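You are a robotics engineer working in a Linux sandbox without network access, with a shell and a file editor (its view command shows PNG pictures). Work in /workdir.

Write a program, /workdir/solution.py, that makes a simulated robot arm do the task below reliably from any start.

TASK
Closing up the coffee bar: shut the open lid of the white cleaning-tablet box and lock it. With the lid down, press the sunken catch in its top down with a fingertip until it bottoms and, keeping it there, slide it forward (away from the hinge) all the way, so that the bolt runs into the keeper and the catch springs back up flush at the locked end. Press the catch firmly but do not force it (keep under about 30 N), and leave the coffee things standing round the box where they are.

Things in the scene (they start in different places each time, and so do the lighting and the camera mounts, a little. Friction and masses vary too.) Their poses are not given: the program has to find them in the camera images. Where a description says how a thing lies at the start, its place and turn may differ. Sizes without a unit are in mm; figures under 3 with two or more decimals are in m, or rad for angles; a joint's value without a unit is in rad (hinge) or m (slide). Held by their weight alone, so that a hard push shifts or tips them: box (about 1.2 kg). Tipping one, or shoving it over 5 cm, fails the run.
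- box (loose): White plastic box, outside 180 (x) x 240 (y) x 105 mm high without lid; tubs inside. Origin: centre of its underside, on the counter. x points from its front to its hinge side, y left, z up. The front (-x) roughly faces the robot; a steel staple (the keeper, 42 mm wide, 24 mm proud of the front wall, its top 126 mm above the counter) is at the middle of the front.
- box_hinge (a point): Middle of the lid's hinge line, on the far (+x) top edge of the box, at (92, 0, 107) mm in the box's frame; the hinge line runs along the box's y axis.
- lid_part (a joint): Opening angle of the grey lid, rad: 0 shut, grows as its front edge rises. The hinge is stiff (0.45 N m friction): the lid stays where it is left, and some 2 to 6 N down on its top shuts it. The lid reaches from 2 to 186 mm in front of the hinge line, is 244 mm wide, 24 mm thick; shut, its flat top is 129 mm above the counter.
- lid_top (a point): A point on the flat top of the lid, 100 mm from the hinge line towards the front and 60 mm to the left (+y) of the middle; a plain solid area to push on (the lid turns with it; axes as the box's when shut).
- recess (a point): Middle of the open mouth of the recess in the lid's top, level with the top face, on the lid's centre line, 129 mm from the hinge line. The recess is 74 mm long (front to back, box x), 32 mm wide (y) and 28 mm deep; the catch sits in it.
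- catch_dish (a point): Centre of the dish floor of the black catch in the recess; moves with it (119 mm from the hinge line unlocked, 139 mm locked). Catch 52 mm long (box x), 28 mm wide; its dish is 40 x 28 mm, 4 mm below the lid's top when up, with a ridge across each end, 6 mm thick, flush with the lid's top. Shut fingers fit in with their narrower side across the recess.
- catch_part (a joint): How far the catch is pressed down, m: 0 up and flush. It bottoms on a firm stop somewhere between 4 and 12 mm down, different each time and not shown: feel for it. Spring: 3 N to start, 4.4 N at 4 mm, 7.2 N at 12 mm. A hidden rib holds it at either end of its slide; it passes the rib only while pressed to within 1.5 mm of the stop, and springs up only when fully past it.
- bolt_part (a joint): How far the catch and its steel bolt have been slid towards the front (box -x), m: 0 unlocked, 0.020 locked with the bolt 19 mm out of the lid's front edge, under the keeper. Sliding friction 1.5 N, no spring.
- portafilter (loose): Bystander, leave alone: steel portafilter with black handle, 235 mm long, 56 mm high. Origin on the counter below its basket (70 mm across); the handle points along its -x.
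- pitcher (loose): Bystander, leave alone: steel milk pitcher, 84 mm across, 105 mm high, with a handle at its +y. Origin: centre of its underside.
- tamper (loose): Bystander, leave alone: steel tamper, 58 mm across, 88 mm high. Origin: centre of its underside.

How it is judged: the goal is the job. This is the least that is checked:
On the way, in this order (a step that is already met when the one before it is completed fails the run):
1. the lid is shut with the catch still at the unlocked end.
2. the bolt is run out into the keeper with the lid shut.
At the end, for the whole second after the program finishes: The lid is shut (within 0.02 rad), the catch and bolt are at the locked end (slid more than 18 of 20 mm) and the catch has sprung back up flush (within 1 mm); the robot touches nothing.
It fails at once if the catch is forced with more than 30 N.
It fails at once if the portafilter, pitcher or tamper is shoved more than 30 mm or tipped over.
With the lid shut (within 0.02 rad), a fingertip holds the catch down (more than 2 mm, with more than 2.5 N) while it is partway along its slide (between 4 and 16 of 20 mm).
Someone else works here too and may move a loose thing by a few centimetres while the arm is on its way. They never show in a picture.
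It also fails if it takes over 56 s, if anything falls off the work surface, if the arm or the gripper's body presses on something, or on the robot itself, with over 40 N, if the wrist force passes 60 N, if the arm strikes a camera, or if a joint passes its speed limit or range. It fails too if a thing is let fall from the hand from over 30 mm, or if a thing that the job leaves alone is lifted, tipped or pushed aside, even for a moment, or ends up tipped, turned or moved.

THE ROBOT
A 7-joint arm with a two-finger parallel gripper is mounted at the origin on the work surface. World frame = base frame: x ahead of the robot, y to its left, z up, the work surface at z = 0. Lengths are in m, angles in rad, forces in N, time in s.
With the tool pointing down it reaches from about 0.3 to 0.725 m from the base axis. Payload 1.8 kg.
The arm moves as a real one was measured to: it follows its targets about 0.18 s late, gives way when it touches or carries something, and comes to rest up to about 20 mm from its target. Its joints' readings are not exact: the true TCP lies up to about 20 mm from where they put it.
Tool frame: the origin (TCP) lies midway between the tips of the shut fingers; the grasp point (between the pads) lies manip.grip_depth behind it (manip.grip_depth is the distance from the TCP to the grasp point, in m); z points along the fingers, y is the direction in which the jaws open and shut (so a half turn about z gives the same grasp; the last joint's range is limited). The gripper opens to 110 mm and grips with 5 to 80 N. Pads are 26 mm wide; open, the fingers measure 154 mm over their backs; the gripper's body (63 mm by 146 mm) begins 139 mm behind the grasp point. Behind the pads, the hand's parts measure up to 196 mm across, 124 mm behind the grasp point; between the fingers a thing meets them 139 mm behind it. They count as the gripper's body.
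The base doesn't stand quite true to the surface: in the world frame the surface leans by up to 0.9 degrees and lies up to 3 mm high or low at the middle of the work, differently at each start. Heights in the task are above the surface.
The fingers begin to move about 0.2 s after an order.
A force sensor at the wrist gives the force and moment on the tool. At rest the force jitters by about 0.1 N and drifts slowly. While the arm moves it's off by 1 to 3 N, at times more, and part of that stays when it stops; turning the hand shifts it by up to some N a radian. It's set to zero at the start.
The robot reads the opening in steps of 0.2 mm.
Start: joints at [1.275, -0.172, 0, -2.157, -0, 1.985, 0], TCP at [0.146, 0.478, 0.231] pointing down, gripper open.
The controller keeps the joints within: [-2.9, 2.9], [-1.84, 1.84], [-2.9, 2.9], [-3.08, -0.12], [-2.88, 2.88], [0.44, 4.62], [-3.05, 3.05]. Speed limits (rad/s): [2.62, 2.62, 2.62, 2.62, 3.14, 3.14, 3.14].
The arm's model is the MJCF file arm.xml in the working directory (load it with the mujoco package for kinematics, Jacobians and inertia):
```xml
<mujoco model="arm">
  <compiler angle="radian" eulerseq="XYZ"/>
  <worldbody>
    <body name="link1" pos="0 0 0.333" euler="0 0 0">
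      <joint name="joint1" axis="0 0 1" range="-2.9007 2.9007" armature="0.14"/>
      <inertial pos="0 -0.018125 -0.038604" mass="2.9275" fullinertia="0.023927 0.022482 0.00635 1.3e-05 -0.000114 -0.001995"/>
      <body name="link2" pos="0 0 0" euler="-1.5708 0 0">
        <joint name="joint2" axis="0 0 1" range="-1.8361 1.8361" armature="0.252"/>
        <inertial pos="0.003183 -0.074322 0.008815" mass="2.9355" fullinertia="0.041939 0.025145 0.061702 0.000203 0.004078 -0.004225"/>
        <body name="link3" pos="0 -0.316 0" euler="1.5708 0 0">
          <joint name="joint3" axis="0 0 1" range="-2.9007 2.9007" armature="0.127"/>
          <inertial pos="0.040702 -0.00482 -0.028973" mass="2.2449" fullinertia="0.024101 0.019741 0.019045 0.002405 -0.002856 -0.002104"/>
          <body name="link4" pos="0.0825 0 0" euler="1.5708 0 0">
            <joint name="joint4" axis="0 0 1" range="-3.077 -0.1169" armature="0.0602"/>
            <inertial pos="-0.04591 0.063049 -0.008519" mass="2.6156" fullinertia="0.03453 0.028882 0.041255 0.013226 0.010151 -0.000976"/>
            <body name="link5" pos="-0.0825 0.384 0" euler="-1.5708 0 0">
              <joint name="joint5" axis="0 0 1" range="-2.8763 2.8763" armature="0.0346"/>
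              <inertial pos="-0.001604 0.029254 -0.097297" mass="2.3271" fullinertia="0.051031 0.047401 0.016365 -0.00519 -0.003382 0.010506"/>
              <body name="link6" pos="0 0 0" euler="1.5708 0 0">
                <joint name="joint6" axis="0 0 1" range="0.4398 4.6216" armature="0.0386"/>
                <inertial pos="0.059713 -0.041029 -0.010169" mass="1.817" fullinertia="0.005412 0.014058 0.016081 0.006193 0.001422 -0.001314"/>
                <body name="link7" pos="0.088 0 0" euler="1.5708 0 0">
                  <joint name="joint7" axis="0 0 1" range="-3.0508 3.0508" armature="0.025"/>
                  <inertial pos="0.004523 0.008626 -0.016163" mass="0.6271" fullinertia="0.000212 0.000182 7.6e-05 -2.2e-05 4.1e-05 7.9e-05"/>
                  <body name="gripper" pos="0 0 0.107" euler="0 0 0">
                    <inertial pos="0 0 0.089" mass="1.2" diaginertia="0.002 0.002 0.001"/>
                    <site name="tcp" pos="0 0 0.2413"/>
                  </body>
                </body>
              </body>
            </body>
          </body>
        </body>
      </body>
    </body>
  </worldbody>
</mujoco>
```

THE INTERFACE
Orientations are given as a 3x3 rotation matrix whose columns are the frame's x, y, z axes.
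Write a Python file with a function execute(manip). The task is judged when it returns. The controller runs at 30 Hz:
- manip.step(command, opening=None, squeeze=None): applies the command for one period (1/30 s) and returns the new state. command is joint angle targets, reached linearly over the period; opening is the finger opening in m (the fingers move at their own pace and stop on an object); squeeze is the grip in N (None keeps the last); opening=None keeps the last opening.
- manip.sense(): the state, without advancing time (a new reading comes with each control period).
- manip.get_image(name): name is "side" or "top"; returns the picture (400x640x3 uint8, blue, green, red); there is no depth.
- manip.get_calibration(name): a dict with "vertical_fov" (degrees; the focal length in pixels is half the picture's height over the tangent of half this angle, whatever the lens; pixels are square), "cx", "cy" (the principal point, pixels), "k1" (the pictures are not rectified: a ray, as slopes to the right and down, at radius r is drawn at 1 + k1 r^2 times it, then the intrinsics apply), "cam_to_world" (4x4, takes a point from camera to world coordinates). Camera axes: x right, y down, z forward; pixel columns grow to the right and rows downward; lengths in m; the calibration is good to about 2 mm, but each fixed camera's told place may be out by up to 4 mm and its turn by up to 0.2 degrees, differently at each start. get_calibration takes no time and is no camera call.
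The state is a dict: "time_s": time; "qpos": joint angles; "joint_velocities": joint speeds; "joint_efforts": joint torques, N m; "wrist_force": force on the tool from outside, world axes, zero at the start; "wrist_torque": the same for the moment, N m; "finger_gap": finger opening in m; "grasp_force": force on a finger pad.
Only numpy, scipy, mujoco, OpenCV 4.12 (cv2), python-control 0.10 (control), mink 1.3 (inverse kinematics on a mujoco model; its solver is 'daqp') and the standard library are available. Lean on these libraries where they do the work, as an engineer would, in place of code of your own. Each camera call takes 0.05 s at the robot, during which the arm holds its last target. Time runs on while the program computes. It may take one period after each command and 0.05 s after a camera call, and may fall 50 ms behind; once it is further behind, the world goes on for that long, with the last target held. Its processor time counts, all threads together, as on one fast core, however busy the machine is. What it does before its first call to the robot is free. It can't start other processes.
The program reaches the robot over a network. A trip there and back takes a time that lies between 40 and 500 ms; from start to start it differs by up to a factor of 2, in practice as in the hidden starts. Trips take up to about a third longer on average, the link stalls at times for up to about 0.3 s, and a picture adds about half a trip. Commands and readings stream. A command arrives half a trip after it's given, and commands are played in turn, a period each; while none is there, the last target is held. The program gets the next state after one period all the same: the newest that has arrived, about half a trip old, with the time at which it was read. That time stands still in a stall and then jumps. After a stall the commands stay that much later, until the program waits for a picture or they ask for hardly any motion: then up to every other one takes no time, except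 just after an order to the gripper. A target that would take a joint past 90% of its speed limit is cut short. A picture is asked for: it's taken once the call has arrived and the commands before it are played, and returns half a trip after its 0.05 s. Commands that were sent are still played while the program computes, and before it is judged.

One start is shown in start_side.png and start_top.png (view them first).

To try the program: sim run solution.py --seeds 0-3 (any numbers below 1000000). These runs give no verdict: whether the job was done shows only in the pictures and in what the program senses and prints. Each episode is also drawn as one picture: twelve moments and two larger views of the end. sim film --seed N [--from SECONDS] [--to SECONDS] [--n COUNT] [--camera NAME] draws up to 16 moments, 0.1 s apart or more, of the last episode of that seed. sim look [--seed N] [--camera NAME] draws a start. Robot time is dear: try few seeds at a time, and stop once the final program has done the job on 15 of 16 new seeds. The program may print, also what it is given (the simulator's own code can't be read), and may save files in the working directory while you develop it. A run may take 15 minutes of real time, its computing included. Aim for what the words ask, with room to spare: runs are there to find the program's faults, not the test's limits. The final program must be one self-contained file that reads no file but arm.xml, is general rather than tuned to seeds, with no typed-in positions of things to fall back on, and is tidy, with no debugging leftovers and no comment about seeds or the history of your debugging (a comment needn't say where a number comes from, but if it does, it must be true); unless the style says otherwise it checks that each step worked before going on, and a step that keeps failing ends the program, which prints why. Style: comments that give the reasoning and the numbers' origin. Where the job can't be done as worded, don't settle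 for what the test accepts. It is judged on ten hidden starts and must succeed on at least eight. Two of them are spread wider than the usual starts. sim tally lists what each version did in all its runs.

View /workdir/start_side.png

View /workdir/start_top.png

```bash
cd /workdir; ls -la; sim --help; sim run --help; sim look --help; sim film --help; nproc; cat arm.xml | head -5
```

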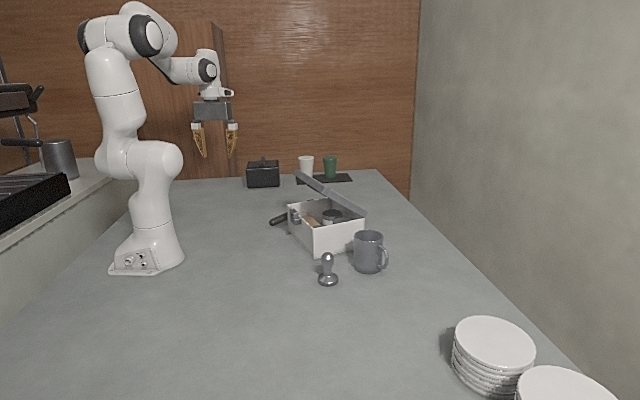

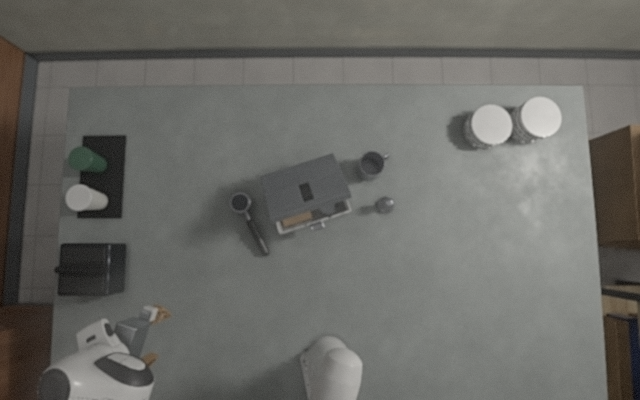

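```text
total 656
drwxr-xr-x  3 agent agent   4096 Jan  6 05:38 .
drwxr-xr-x 23 root  root    4096 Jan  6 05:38 ..
-rw-r--r--  1 agent agent   2518 Jan  1  1970 arm.xml
drwxr-xr-x  2 agent agent   4096 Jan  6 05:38 pics
-rw-r--r--  1 agent agent 341458 Jan  1  1970 start_side.png
-rw-r--r--  1 agent agent 308688 Jan  1  1970 start_top.png
usage: sim [-h] {run,look,film,tally} ...

positional arguments:
  {run,look,film,tally}

options:
  -h, --help            show this help message and exit
usage: sim run [-h] [--seeds SEEDS] [--film] program

positional arguments:
  program

options:
  -h, --help     show this help message and exit
  --seeds SEEDS
  --film
usage: sim look [-h] [--seed SEED] [--camera CAMERA]

options:
  -h, --help       show this help message and exit
  --seed SEED
  --camera CAMERA
usage: sim film [-h] [--seed SEED] [--from START] [--to STOP] [--n N]
                [--camera CAMERA]

options:
  -h, --help       show this help message and exit
  --seed SEED
  --from START
  --to STOP
  --n N
  --camera CAMERA
4
<mujoco model="arm">
  <compiler angle="radian" eulerseq="XYZ"/>
  <worldbody>
    <body name="link1" pos="0 0 0.333" euler="0 0 0">
      <joint name="joint1" axis="0 0 1" range="-2.9007 2.9007" armature="0.14"/>
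```

```bash
cd /workdir; mkdir -p data; cat > grab.py <<'E'
import numpy as np, pickle, time, glob
def execute(m):
    d={'cal':{n:m.get_calibration(n) for n in('side','top')},'im':{'side':[],'top':[]}}
    for i in range(2):
        for n in('side','top'):
            d['im'][n].append(m.get_image(n)); print(m.sense()['time_s'])
    print(d['cal'],m.grip_depth,m.sense())
    pickle.dump(d,open('data/g%d.pkl'%int(time.time()*1000),'wb'))
E
time sim run grab.py --seeds 0-3; ls data pics; for s in 4 5; do sim look --seed $s; done; sim tally
```

```text
seed 0: ran (1.96 s)
  peaks (forces smoothed over 0.04 s; joint_speed as a share of its limit): {'wrist_N': 0.04, 'joint_speed': 0.0}
  printed:
    0.1333
    0.2667
    0.4583
    0.625
    {'side': {'vertical_fov': 59.08967648270278, 'cx': 321.1111454526955, 'cy': 200.72022121531114, 'k1': -0.018411460881422346, 'cam_to_world': array([[ 0.99331598, -0.02911088,  0.11169566,  0.39697902],
           [-0.11506055, -0.32675491,  0.93807905, -1.05414717],
           [ 0.0091888 , -0.94466067, -0.32792039,  0.52573528],
           [ 0.        ,  0.        ,  0.        ,  1.        ]])}, 'top': {'vertical_fov': 56.87534633218813, 'cx': 317.957026406512, 'cy': 199.24674023959088, 'k1': -0.034007368272343, 'cam_to_world': array([[-0.00591779, -0.99358582,  0.11292565,  0.39136451],
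           [-0.99996343,  0.00657699,  0.00546585,  0.00968609],
           [-0.0061735 , -0.11288918, -0.99358841,  1.28353619],
           [ 0.        ,  0.        ,  0.        ,  1.        ]])}} 0.0189 {'time_s': 0.625, 'qpos': array([ 1.27500043e+00, -1.65171808e-01, -1.93548527e-06, -2.15632451e+00,
            2.70766266e-06,  1.98541520e+00,  4.44941673e-06]), 'joint_velocities': array([ 4.26193689e-05,  9.67305929e-04, -7.77131566e-04, -8.03667411e-04,
           -5.26459517e-04,  1.56398813e-03,  1.08323800e-03]), 'joint_efforts': array([ -0.07701662, -28.41065645,  -0.26264661,  25.52800615,
             0.7587846 ,   2.69596366,  -0.09057255]), 'wrist_force': array([-0.12960184, -0.0154694 , -0.02698911]), 'wrist_torque': array([-0.00671703,  0.00374708,  0.00083338]), 'grasp_force': 0.0, 'finger_gap': 0.110442}
seed 1: ran (2.02 s)
  peaks (forces smoothed over 0.04 s; joint_speed as a share of its limit): {'wrist_N': 0.05, 'joint_speed': 0.0}
  printed:
    0.1417
    0.325
    0.5
    0.6833
    {'side': {'vertical_fov': 59.08967648270278, 'cx': 321.1111454526955, 'cy': 200.72022121531114, 'k1': -0.018411460881422346, 'cam_to_world': array([[ 0.99136847, -0.07927048,  0.10442576,  0.40315501],
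           [-0.1255285 , -0.34408601,  0.93050922, -1.03473334],
           [-0.03783047, -0.93558592, -0.35106673,  0.54838213],
           [ 0.        ,  0.        ,  0.        ,  1.        ]])}, 'top': {'vertical_fov': 56.87534633218813, 'cx': 317.957026406512, 'cy': 199.24674023959088, 'k1': -0.034007368272343, 'cam_to_world': array([[-2.01376264e-02, -9.93735689e-01,  1.09926594e-01,
             3.92206971e-01],
           [-9.99796915e-01,  2.01009874e-02, -1.44158174e-03,
             3.12929276e-02],
           [-7.77081865e-04, -1.09933300e-01, -9.93938663e-01,
             1.30506601e+00],
           [ 0.00000000e+00,  0.00000000e+00,  0.00000000e+00,
             1.00000000e+00]])}} 0.0189 {'time_s': 0.6833, 'qpos': array([ 1.27499889e+00, -1.65130764e-01, -2.94837906e-06, -2.15632594e+00,
            6.09868422e-06,  1.98542791e+00, -1.62888359e-06]), 'joint_velocities': array([ 0.00017102,  0.00067599,  0.00059363,  0.00187144,  0.0006819 ,
           -0.00094096,  0.0007989 ]), 'joint_efforts': array([ -0.32661741, -28.05390209,  -0.56399844,  25.61026168,
             0.74956722,   2.72763762,  -0.09334724]), 'wrist_force': array([ 0.16276509,  0.17678156, -0.02280743]), 'wrist_torque': array([-0.00396519,  0.00601487, -0.00227269]), 'grasp_force': 0.0, 'finger_gap': 0.110442}
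seed 2: ran (1.93 s)
  peaks (forces smoothed over 0.04 s; joint_speed as a share of its limit): {'wrist_N': 0.06, 'joint_speed': 0.0}
  printed:
    0.125
    0.2833
    0.4333
    0.6
    {'side': {'vertical_fov': 59.08967648270278, 'cx': 321.1111454526955, 'cy': 200.72022121531114, 'k1': -0.018411460881422346, 'cam_to_world': array([[ 0.99188836, -0.03348448,  0.12262245,  0.39059768],
           [-0.12643139, -0.35958797,  0.92450613, -1.03832647],
           [ 0.01313695, -0.9325102 , -0.36090462,  0.55563572],
           [ 0.        ,  0.        ,  0.        ,  1.        ]])}, 'top': {'vertical_fov': 56.87534633218813, 'cx': 317.957026406512, 'cy': 199.24674023959088, 'k1': -0.034007368272343, 'cam_to_world': array([[ 0.01480586, -0.99271587,  0.1195658 ,  0.38222817],
           [-0.99975147, -0.01669079, -0.01477873,  0.03453759],
           [ 0.01666673, -0.11931727, -0.99271628,  1.30585772],
           [ 0.        ,  0.        ,  0.        ,  1.        ]])}} 0.0189 {'time_s': 0.6, 'qpos': array([ 1.27500681e+00, -1.65177506e-01, -5.27223312e-06, -2.15632812e+00,
           -5.10781651e-08,  1.98540652e+00, -1.17576396e-07]), 'joint_velocities': array([ 4.87386436e-04,  2.17161758e-04,  1.08805159e-03,  1.14284877e-03,
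           -7.65357876e-04, -6.31647149e-05, -4.80187852e-04]), 'joint_efforts': array([-1.48060442e-02, -2.84880775e+01, -1.91276098e-01,  2.55080782e+01,
            7.67970086e-01,  2.68377222e+00, -8.34960353e-02]), 'wrist_force': array([ 0.02782762, -0.07825008, -0.12582058]), 'wrist_torque': array([-0.00381896, -0.00560026, -0.00769972]), 'grasp_force': 0.0, 'finger_gap': 0.110442}
seed 3: ran (1.95 s)
  peaks (forces smoothed over 0.04 s; joint_speed as a share of its limit): {'wrist_N': 0.07, 'joint_speed': 0.0}
  printed:
    0.125
    0.2833
    0.45
    0.6167
    {'side': {'vertical_fov': 59.08967648270278, 'cx': 321.1111454526955, 'cy': 200.72022121531114, 'k1': -0.018411460881422346, 'cam_to_world': array([[ 0.99219409, -0.01807814,  0.12338586,  0.36858923],
           [-0.12241108, -0.33002717,  0.93600085, -1.03005774],
           [ 0.02379954, -0.94379831, -0.32966397,  0.5227802 ],
           [ 0.        ,  0.        ,  0.        ,  1.        ]])}, 'top': {'vertical_fov': 56.87534633218813, 'cx': 317.957026406512, 'cy': 199.24674023959088, 'k1': -0.034007368272343, 'cam_to_world': array([[ 0.02343748, -0.99446733,  0.10239836,  0.37949525],
           [-0.99963885, -0.02196519,  0.01548212,  0.02557035],
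           [-0.01314727, -0.10272424, -0.99462298,  1.30378496],
           [ 0.        ,  0.        ,  0.        ,  1.        ]])}} 0.0189 {'time_s': 0.6167, 'qpos': array([ 1.27499504e+00, -1.65170464e-01, -6.79633783e-05, -2.15632831e+00,
            1.04557395e-05,  1.98541504e+00,  3.64539834e-06]), 'joint_velocities': array([-9.69550919e-05, -1.04460929e-03,  4.85114342e-04, -2.18184544e-04,
           -3.00286227e-03, -5.59314737e-05,  4.28889365e-04]), 'joint_efforts': array([  0.36681121, -28.42923989,   0.25083034,  25.52219391,
             0.78997223,   2.68571548,  -0.09347586]), 'wrist_force': array([-0.03301032, -0.06207301,  0.15477466]), 'wrist_torque': array([-0.00825353,  0.00628167,  0.00040111]), 'grasp_force': 0.0, 'finger_gap': 0.110442}
4 run
data:
g1799213986576.pkl
g1799213986581.pkl
g1799213986582.pkl
g1799213986587.pkl

pics:
picture: /workdir/pics/look_1.png
picture: /workdir/pics/look_2.png
version 1, grab.py: 4 runs, on seeds 0-3; peak wrist force 0 N, highest fall 0 mm, largest shift of a thing to be left alone 0 mm
The program as it stands hasn't run.

real	0m3.893s
user	0m0.012s
sys	0m0.015s
```

```bash
cd /workdir; cat > v1.py <<'E'
import pickle,glob,cv2,numpy as np
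rows=[]
for f in sorted(glob.glob('data/g*.pkl')):
    d=pickle.load(open(f,'rb'));print(d['cal']['top']['cam_to_world'][:3,3])
    a=d['im']['top'][0][110:270,200:420];b=d['im']['side'][0][140:300,220:440]
    rows.append(cv2.resize(np.hstack([a,b]),None,fx=4,fy=4,interpolation=cv2.INTER_CUBIC))
cv2.imwrite('a.png',np.vstack(rows[:2]));cv2.imwrite('b.png',np.vstack(rows[2:]))
cv2.imwrite('c.png',cv2.resize(np.hstack([d['im']['side'][0][60:180,150:280],d['im']['top'][0][280:400,80:210]]),None,fx=6,fy=6,interpolation=cv2.INTER_CUBIC))
E
python v1.py
```

View /workdir/a.png

View /workdir/b.png

View /workdir/c.png

View /workdir/pics/look_1.png

```text
[0.38222817 0.03453759 1.30585772]
[0.39136451 0.00968609 1.28353619]
[0.37949525 0.02557035 1.30378496]
[0.39220697 0.03129293 1.30506601]
```

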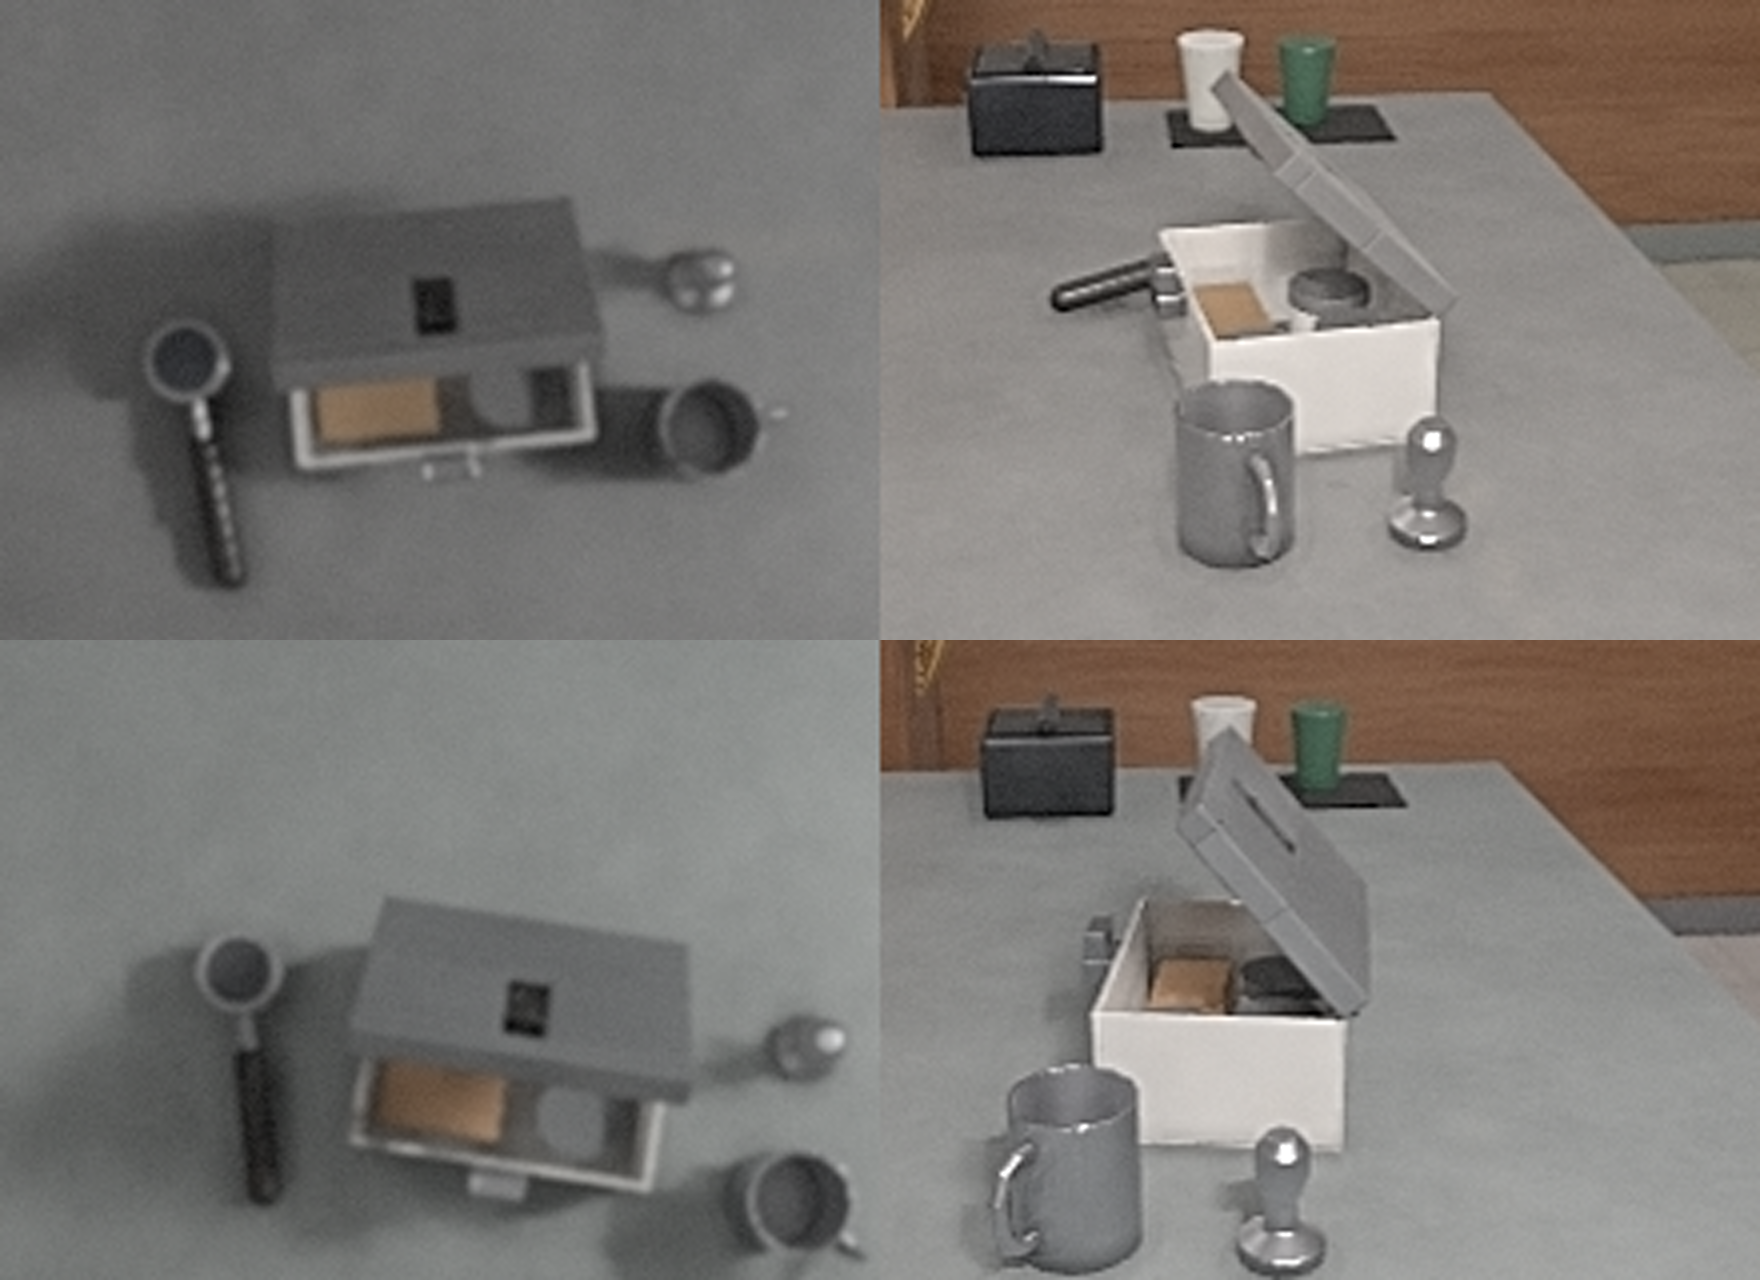

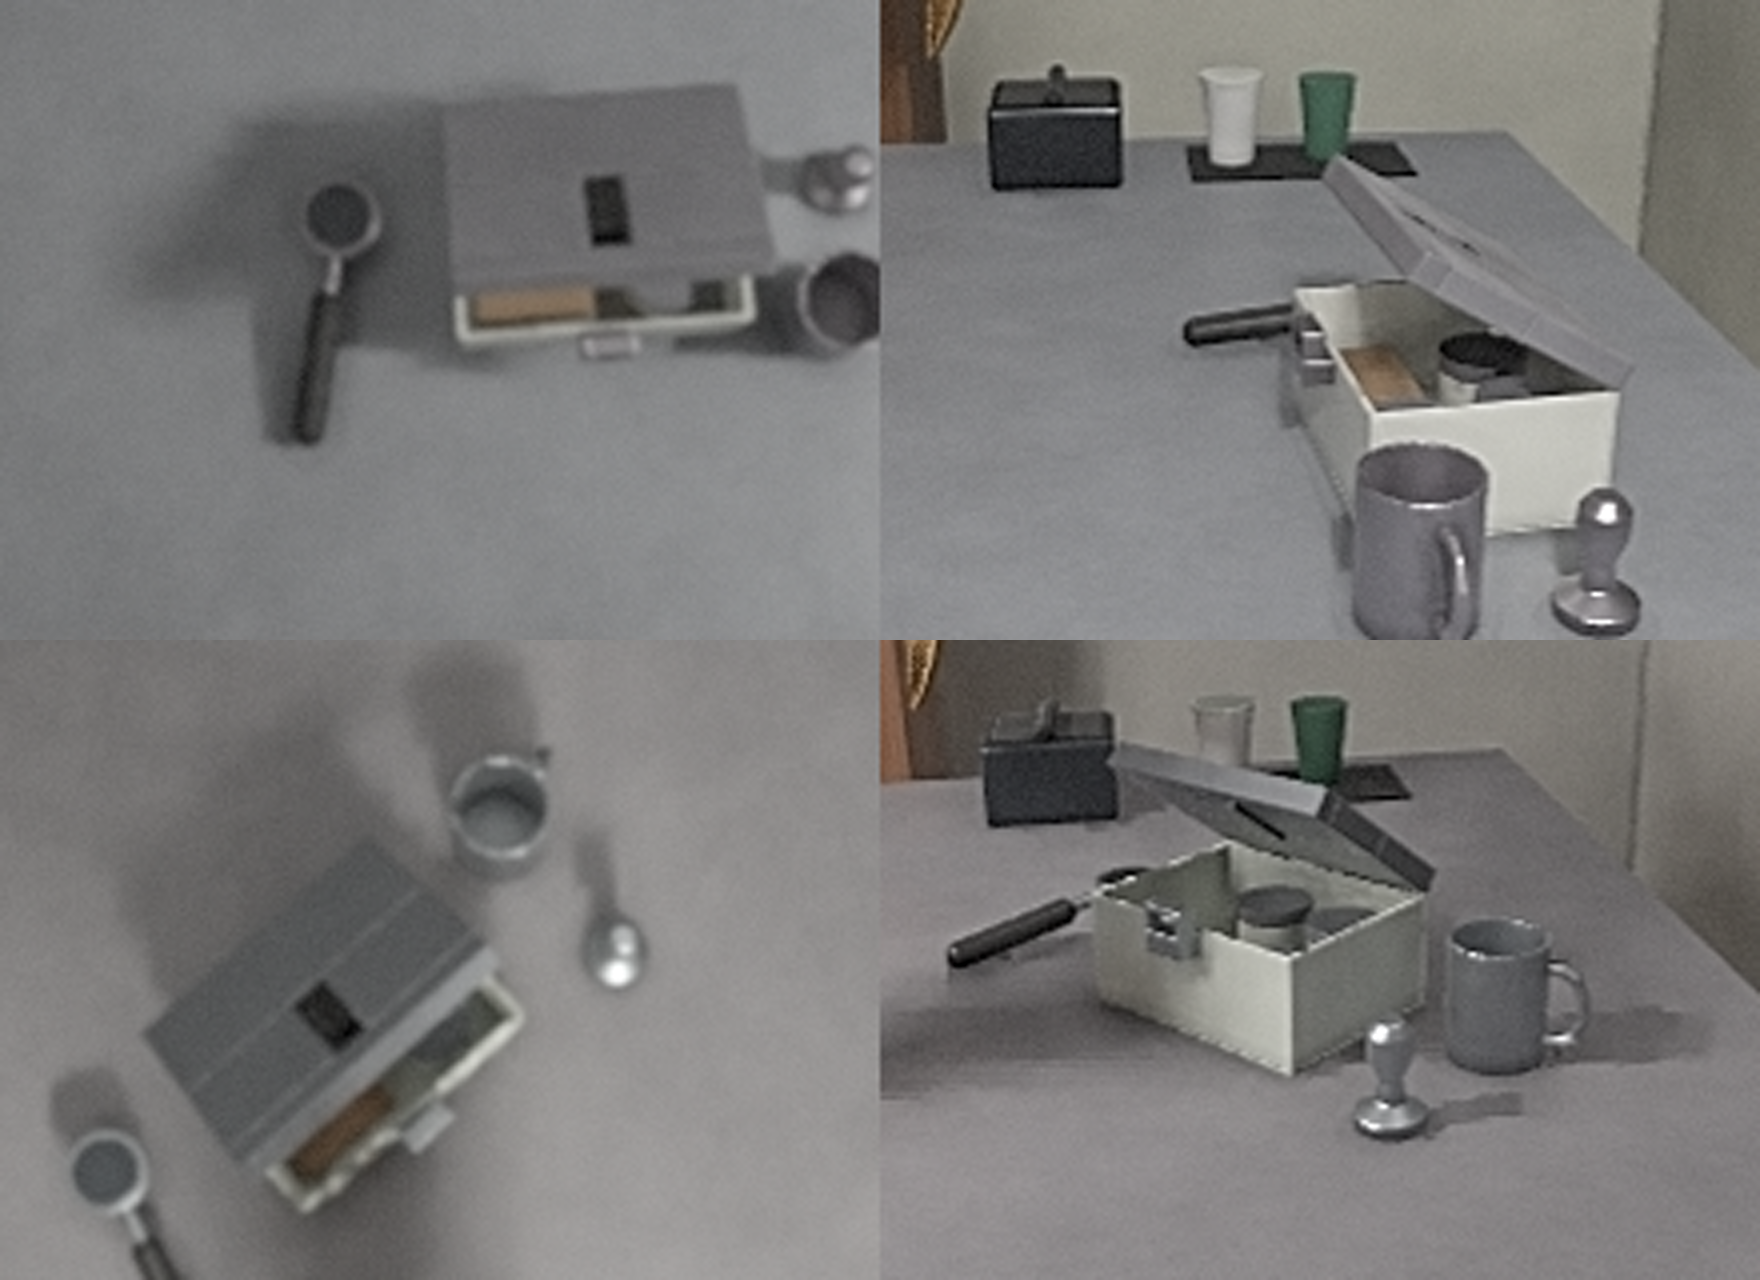

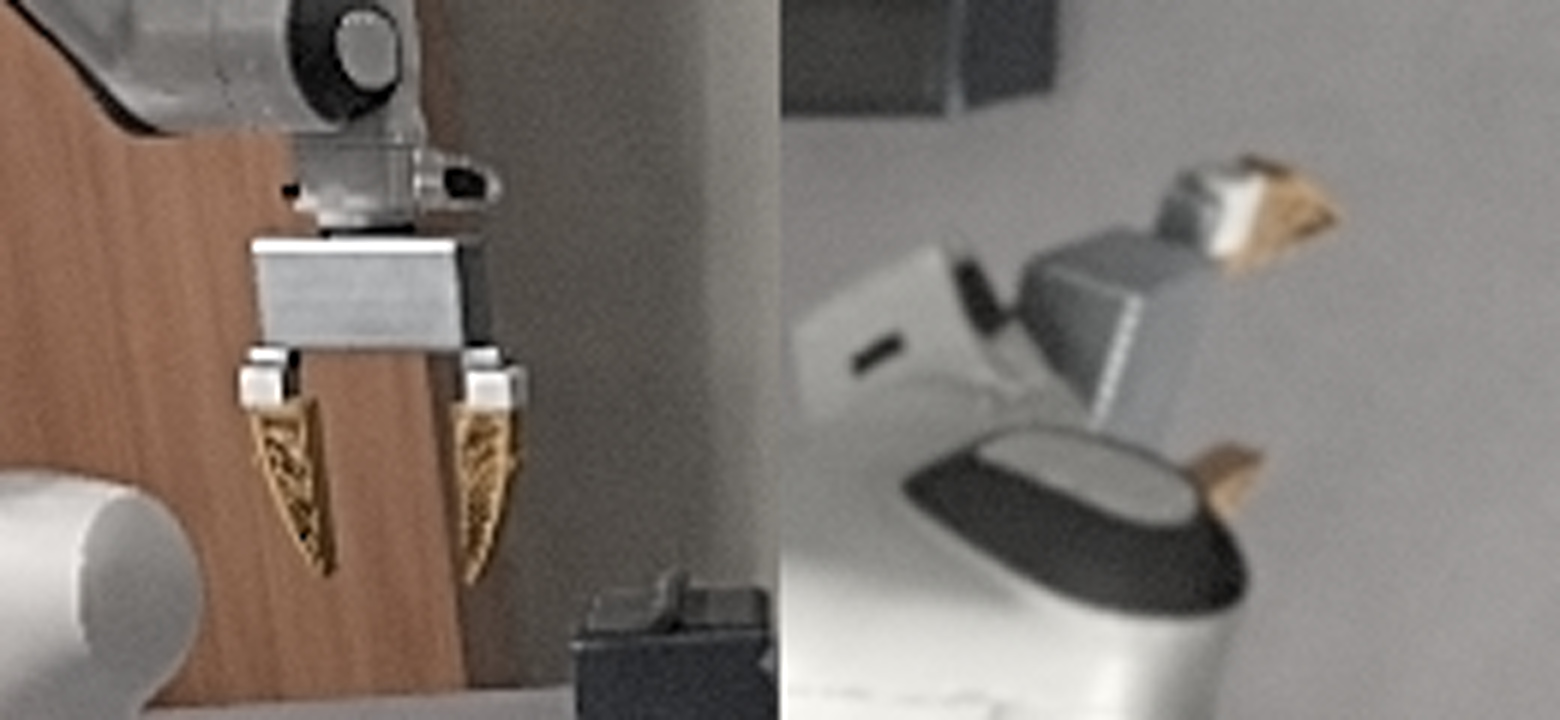

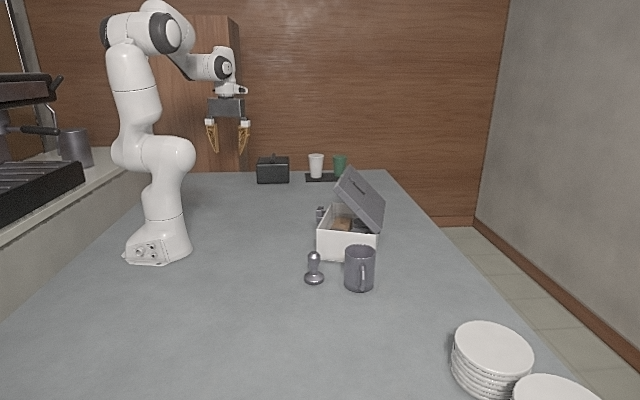

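```bash
cd /workdir; cat > exp1.py <<'E'
import numpy as np, pickle, time, mujoco, mink
from scipy.spatial.transform import Rotation as Ro
model=mujoco.MjModel.from_xml_path('arm.xml')
cfg=mink.Configuration(model)
def ik(p,R,q):
    cfg.update(q); t=mink.FrameTask('tcp','site',1,.5); t.set_target(mink.SE3.from_rotation_and_translation(mink.SO3.from_matrix(R),np.array(p)))
    for i in range(60): cfg.integrate_inplace(mink.solve_ik(cfg,[t],1,'daqp',1e-2),.5)
    return cfg.q.copy()
def RR(yaw,tilt=0,az=0): return Ro.from_euler('z',az).as_matrix()@Ro.from_euler('y',-tilt).as_matrix()@Ro.from_euler('z',yaw-az).as_matrix()@np.diag([1,-1,-1.])
def execute(m):
    d={'cal':{n:m.get_calibration(n) for n in('side','top')},'shots':[],'log':[]}
    q=np.array([1.275,-.172,0,-2.157,0,1.985,0])
    def go(q1,T):
        nonlocal q
        n=int(T*30)
        for i in range(n+25):
            s=min(1,(i+1)/n); s=s**3*(10-15*s+6*s*s); c=q+(q1-q)*s
            d['log'].append((c,m.step(c,0.,40)))
        q=q1
    for p,R,T,k in [((.4,.3,.35),RR(.6),1.5,1),((.5,0,.33),RR(0),1.5,1),((.5,0,.33),RR(0,.45),1.5,1),((.55,0,.33),RR(0,.8),1.5,1),((.55,0,.33),RR(1.57,.8),2,1),((.4,-.4,.4),RR(0),2,1),((.35,-.6,.42),RR(0),1.5,4),((.35,-.6,.42),RR(-1.57),2,4),((.35,-.6,.42),RR(-.8),2,4)]:
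        go(ik(p,R,q),T)
        d['shots'].append(({n:np.mean([m.get_image(n) for _ in range(k if n=='side' else 1)],0).astype(np.uint8) for n in('side','top')},m.sense(),q))
        cfg.update(m.sense()['qpos']); print(np.round(1000*(cfg.data.site_xpos[0]-p),1),np.round(m.sense()['qpos']-q,4),m.sense()['wrist_force'].round(2),m.sense()['finger_gap'])
    pickle.dump(d,open('data/e1.pkl','wb'))
E
sim run exp1.py --seeds 0; cat > v2.py <<'E'
import pickle,cv2,numpy as np
from exp1 import *
d=pickle.load(open('data/e1.pkl','rb'))
def proj(c,P):
    T=c['cam_to_world'];p=(P-T[:3,3])@T[:3,:3];s=p[:2]/p[2];return s*(1+c['k1']*s@s)*200/np.tan(np.radians(c['vertical_fov']/2))+[c['cx'],c['cy']]
def crop(i,n,h,z,up=0):
    im,s,q=d['shots'][i];cfg.update(s['qpos']);u=proj(d['cal'][n],cfg.data.site_xpos[0])
    c=cv2.resize(cv2.getRectSubPix(im[n],(h,h),(u[0],u[1]-up)),None,fx=z,fy=z,interpolation=cv2.INTER_CUBIC);cv2.circle(c,(h*z//2,h*z//2+up*z),3,(0,0,255),-1);return c
cv2.imwrite('a.png',np.hstack([crop(i,'side',130,5,40) for i in(6,7,8)]))
cv2.imwrite('b.png',np.vstack([np.hstack([crop(i,n,80,4,5) for i in range(6)]) for n in('top','side')]))
E
python v2.py
```

View /workdir/a.png

View /workdir/b.png

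```text
seed 0: ran (28.92 s)
  peaks (forces smoothed over 0.04 s; joint_speed as a share of its limit): {'wrist_N': 3.08, 'joint_speed': 0.63}
  printed:
    [ 3.7  3.6 -7.8] [-0.0039  0.0056 -0.0061 -0.0159  0.015   0.0294 -0.0284] [ 0.63 -0.18 -0.3 ] 0.000474
    [ 1.5 -1.8 -3.4] [-0.005   0.0307 -0.0083  0.0218  0.0186 -0.0141 -0.0325] [ 0.63 -0.7  -0.11] 0.000474
    [-1.   0.7 -5.5] [ 0.0153  0.0217 -0.0157  0.0198  0.0184 -0.022  -0.0278] [ 0.72 -0.62  0.26] 0.000474
    [ 2.6 -1.  -8.8] [ 0.0193  0.0271 -0.0149  0.0184  0.021  -0.0171 -0.03  ] [ 0.58 -0.87  0.91] 0.000474
    [-0.4  4.  -9.8] [-0.0225  0.0283  0.0107 -0.0128  0.0146  0.0356  0.0153] [-0.14  0.16  0.18] 0.000474
    [-4.   0.5 -9.4] [-0.0086 -0.0018  0.014  -0.0201 -0.0135  0.0281  0.0019] [ 0.64 -0.62  0.14] 0.000474
    [ -7.3   8.8 -15.1] [ 0.0139 -0.0018 -0.0042 -0.0246 -0.0107  0.0212 -0.0032] [ 0.66 -0.7   0.02] 0.000474
    [ -7.7   7.9 -15. ] [ 0.0043 -0.0061  0.0192 -0.0253 -0.0214  0.0244 -0.0255] [-0.06 -1.5   0.02] 0.000474
    [ -2.5  11.5 -20.4] [ 0.0132  0.0132 -0.0206 -0.0133  0.0182  0.0119  0.0131] [ 0.45 -1.4   0.08] 0.000474
seed 0 drawn, picture: /workdir/pics/film_5_0.png
1 run
```

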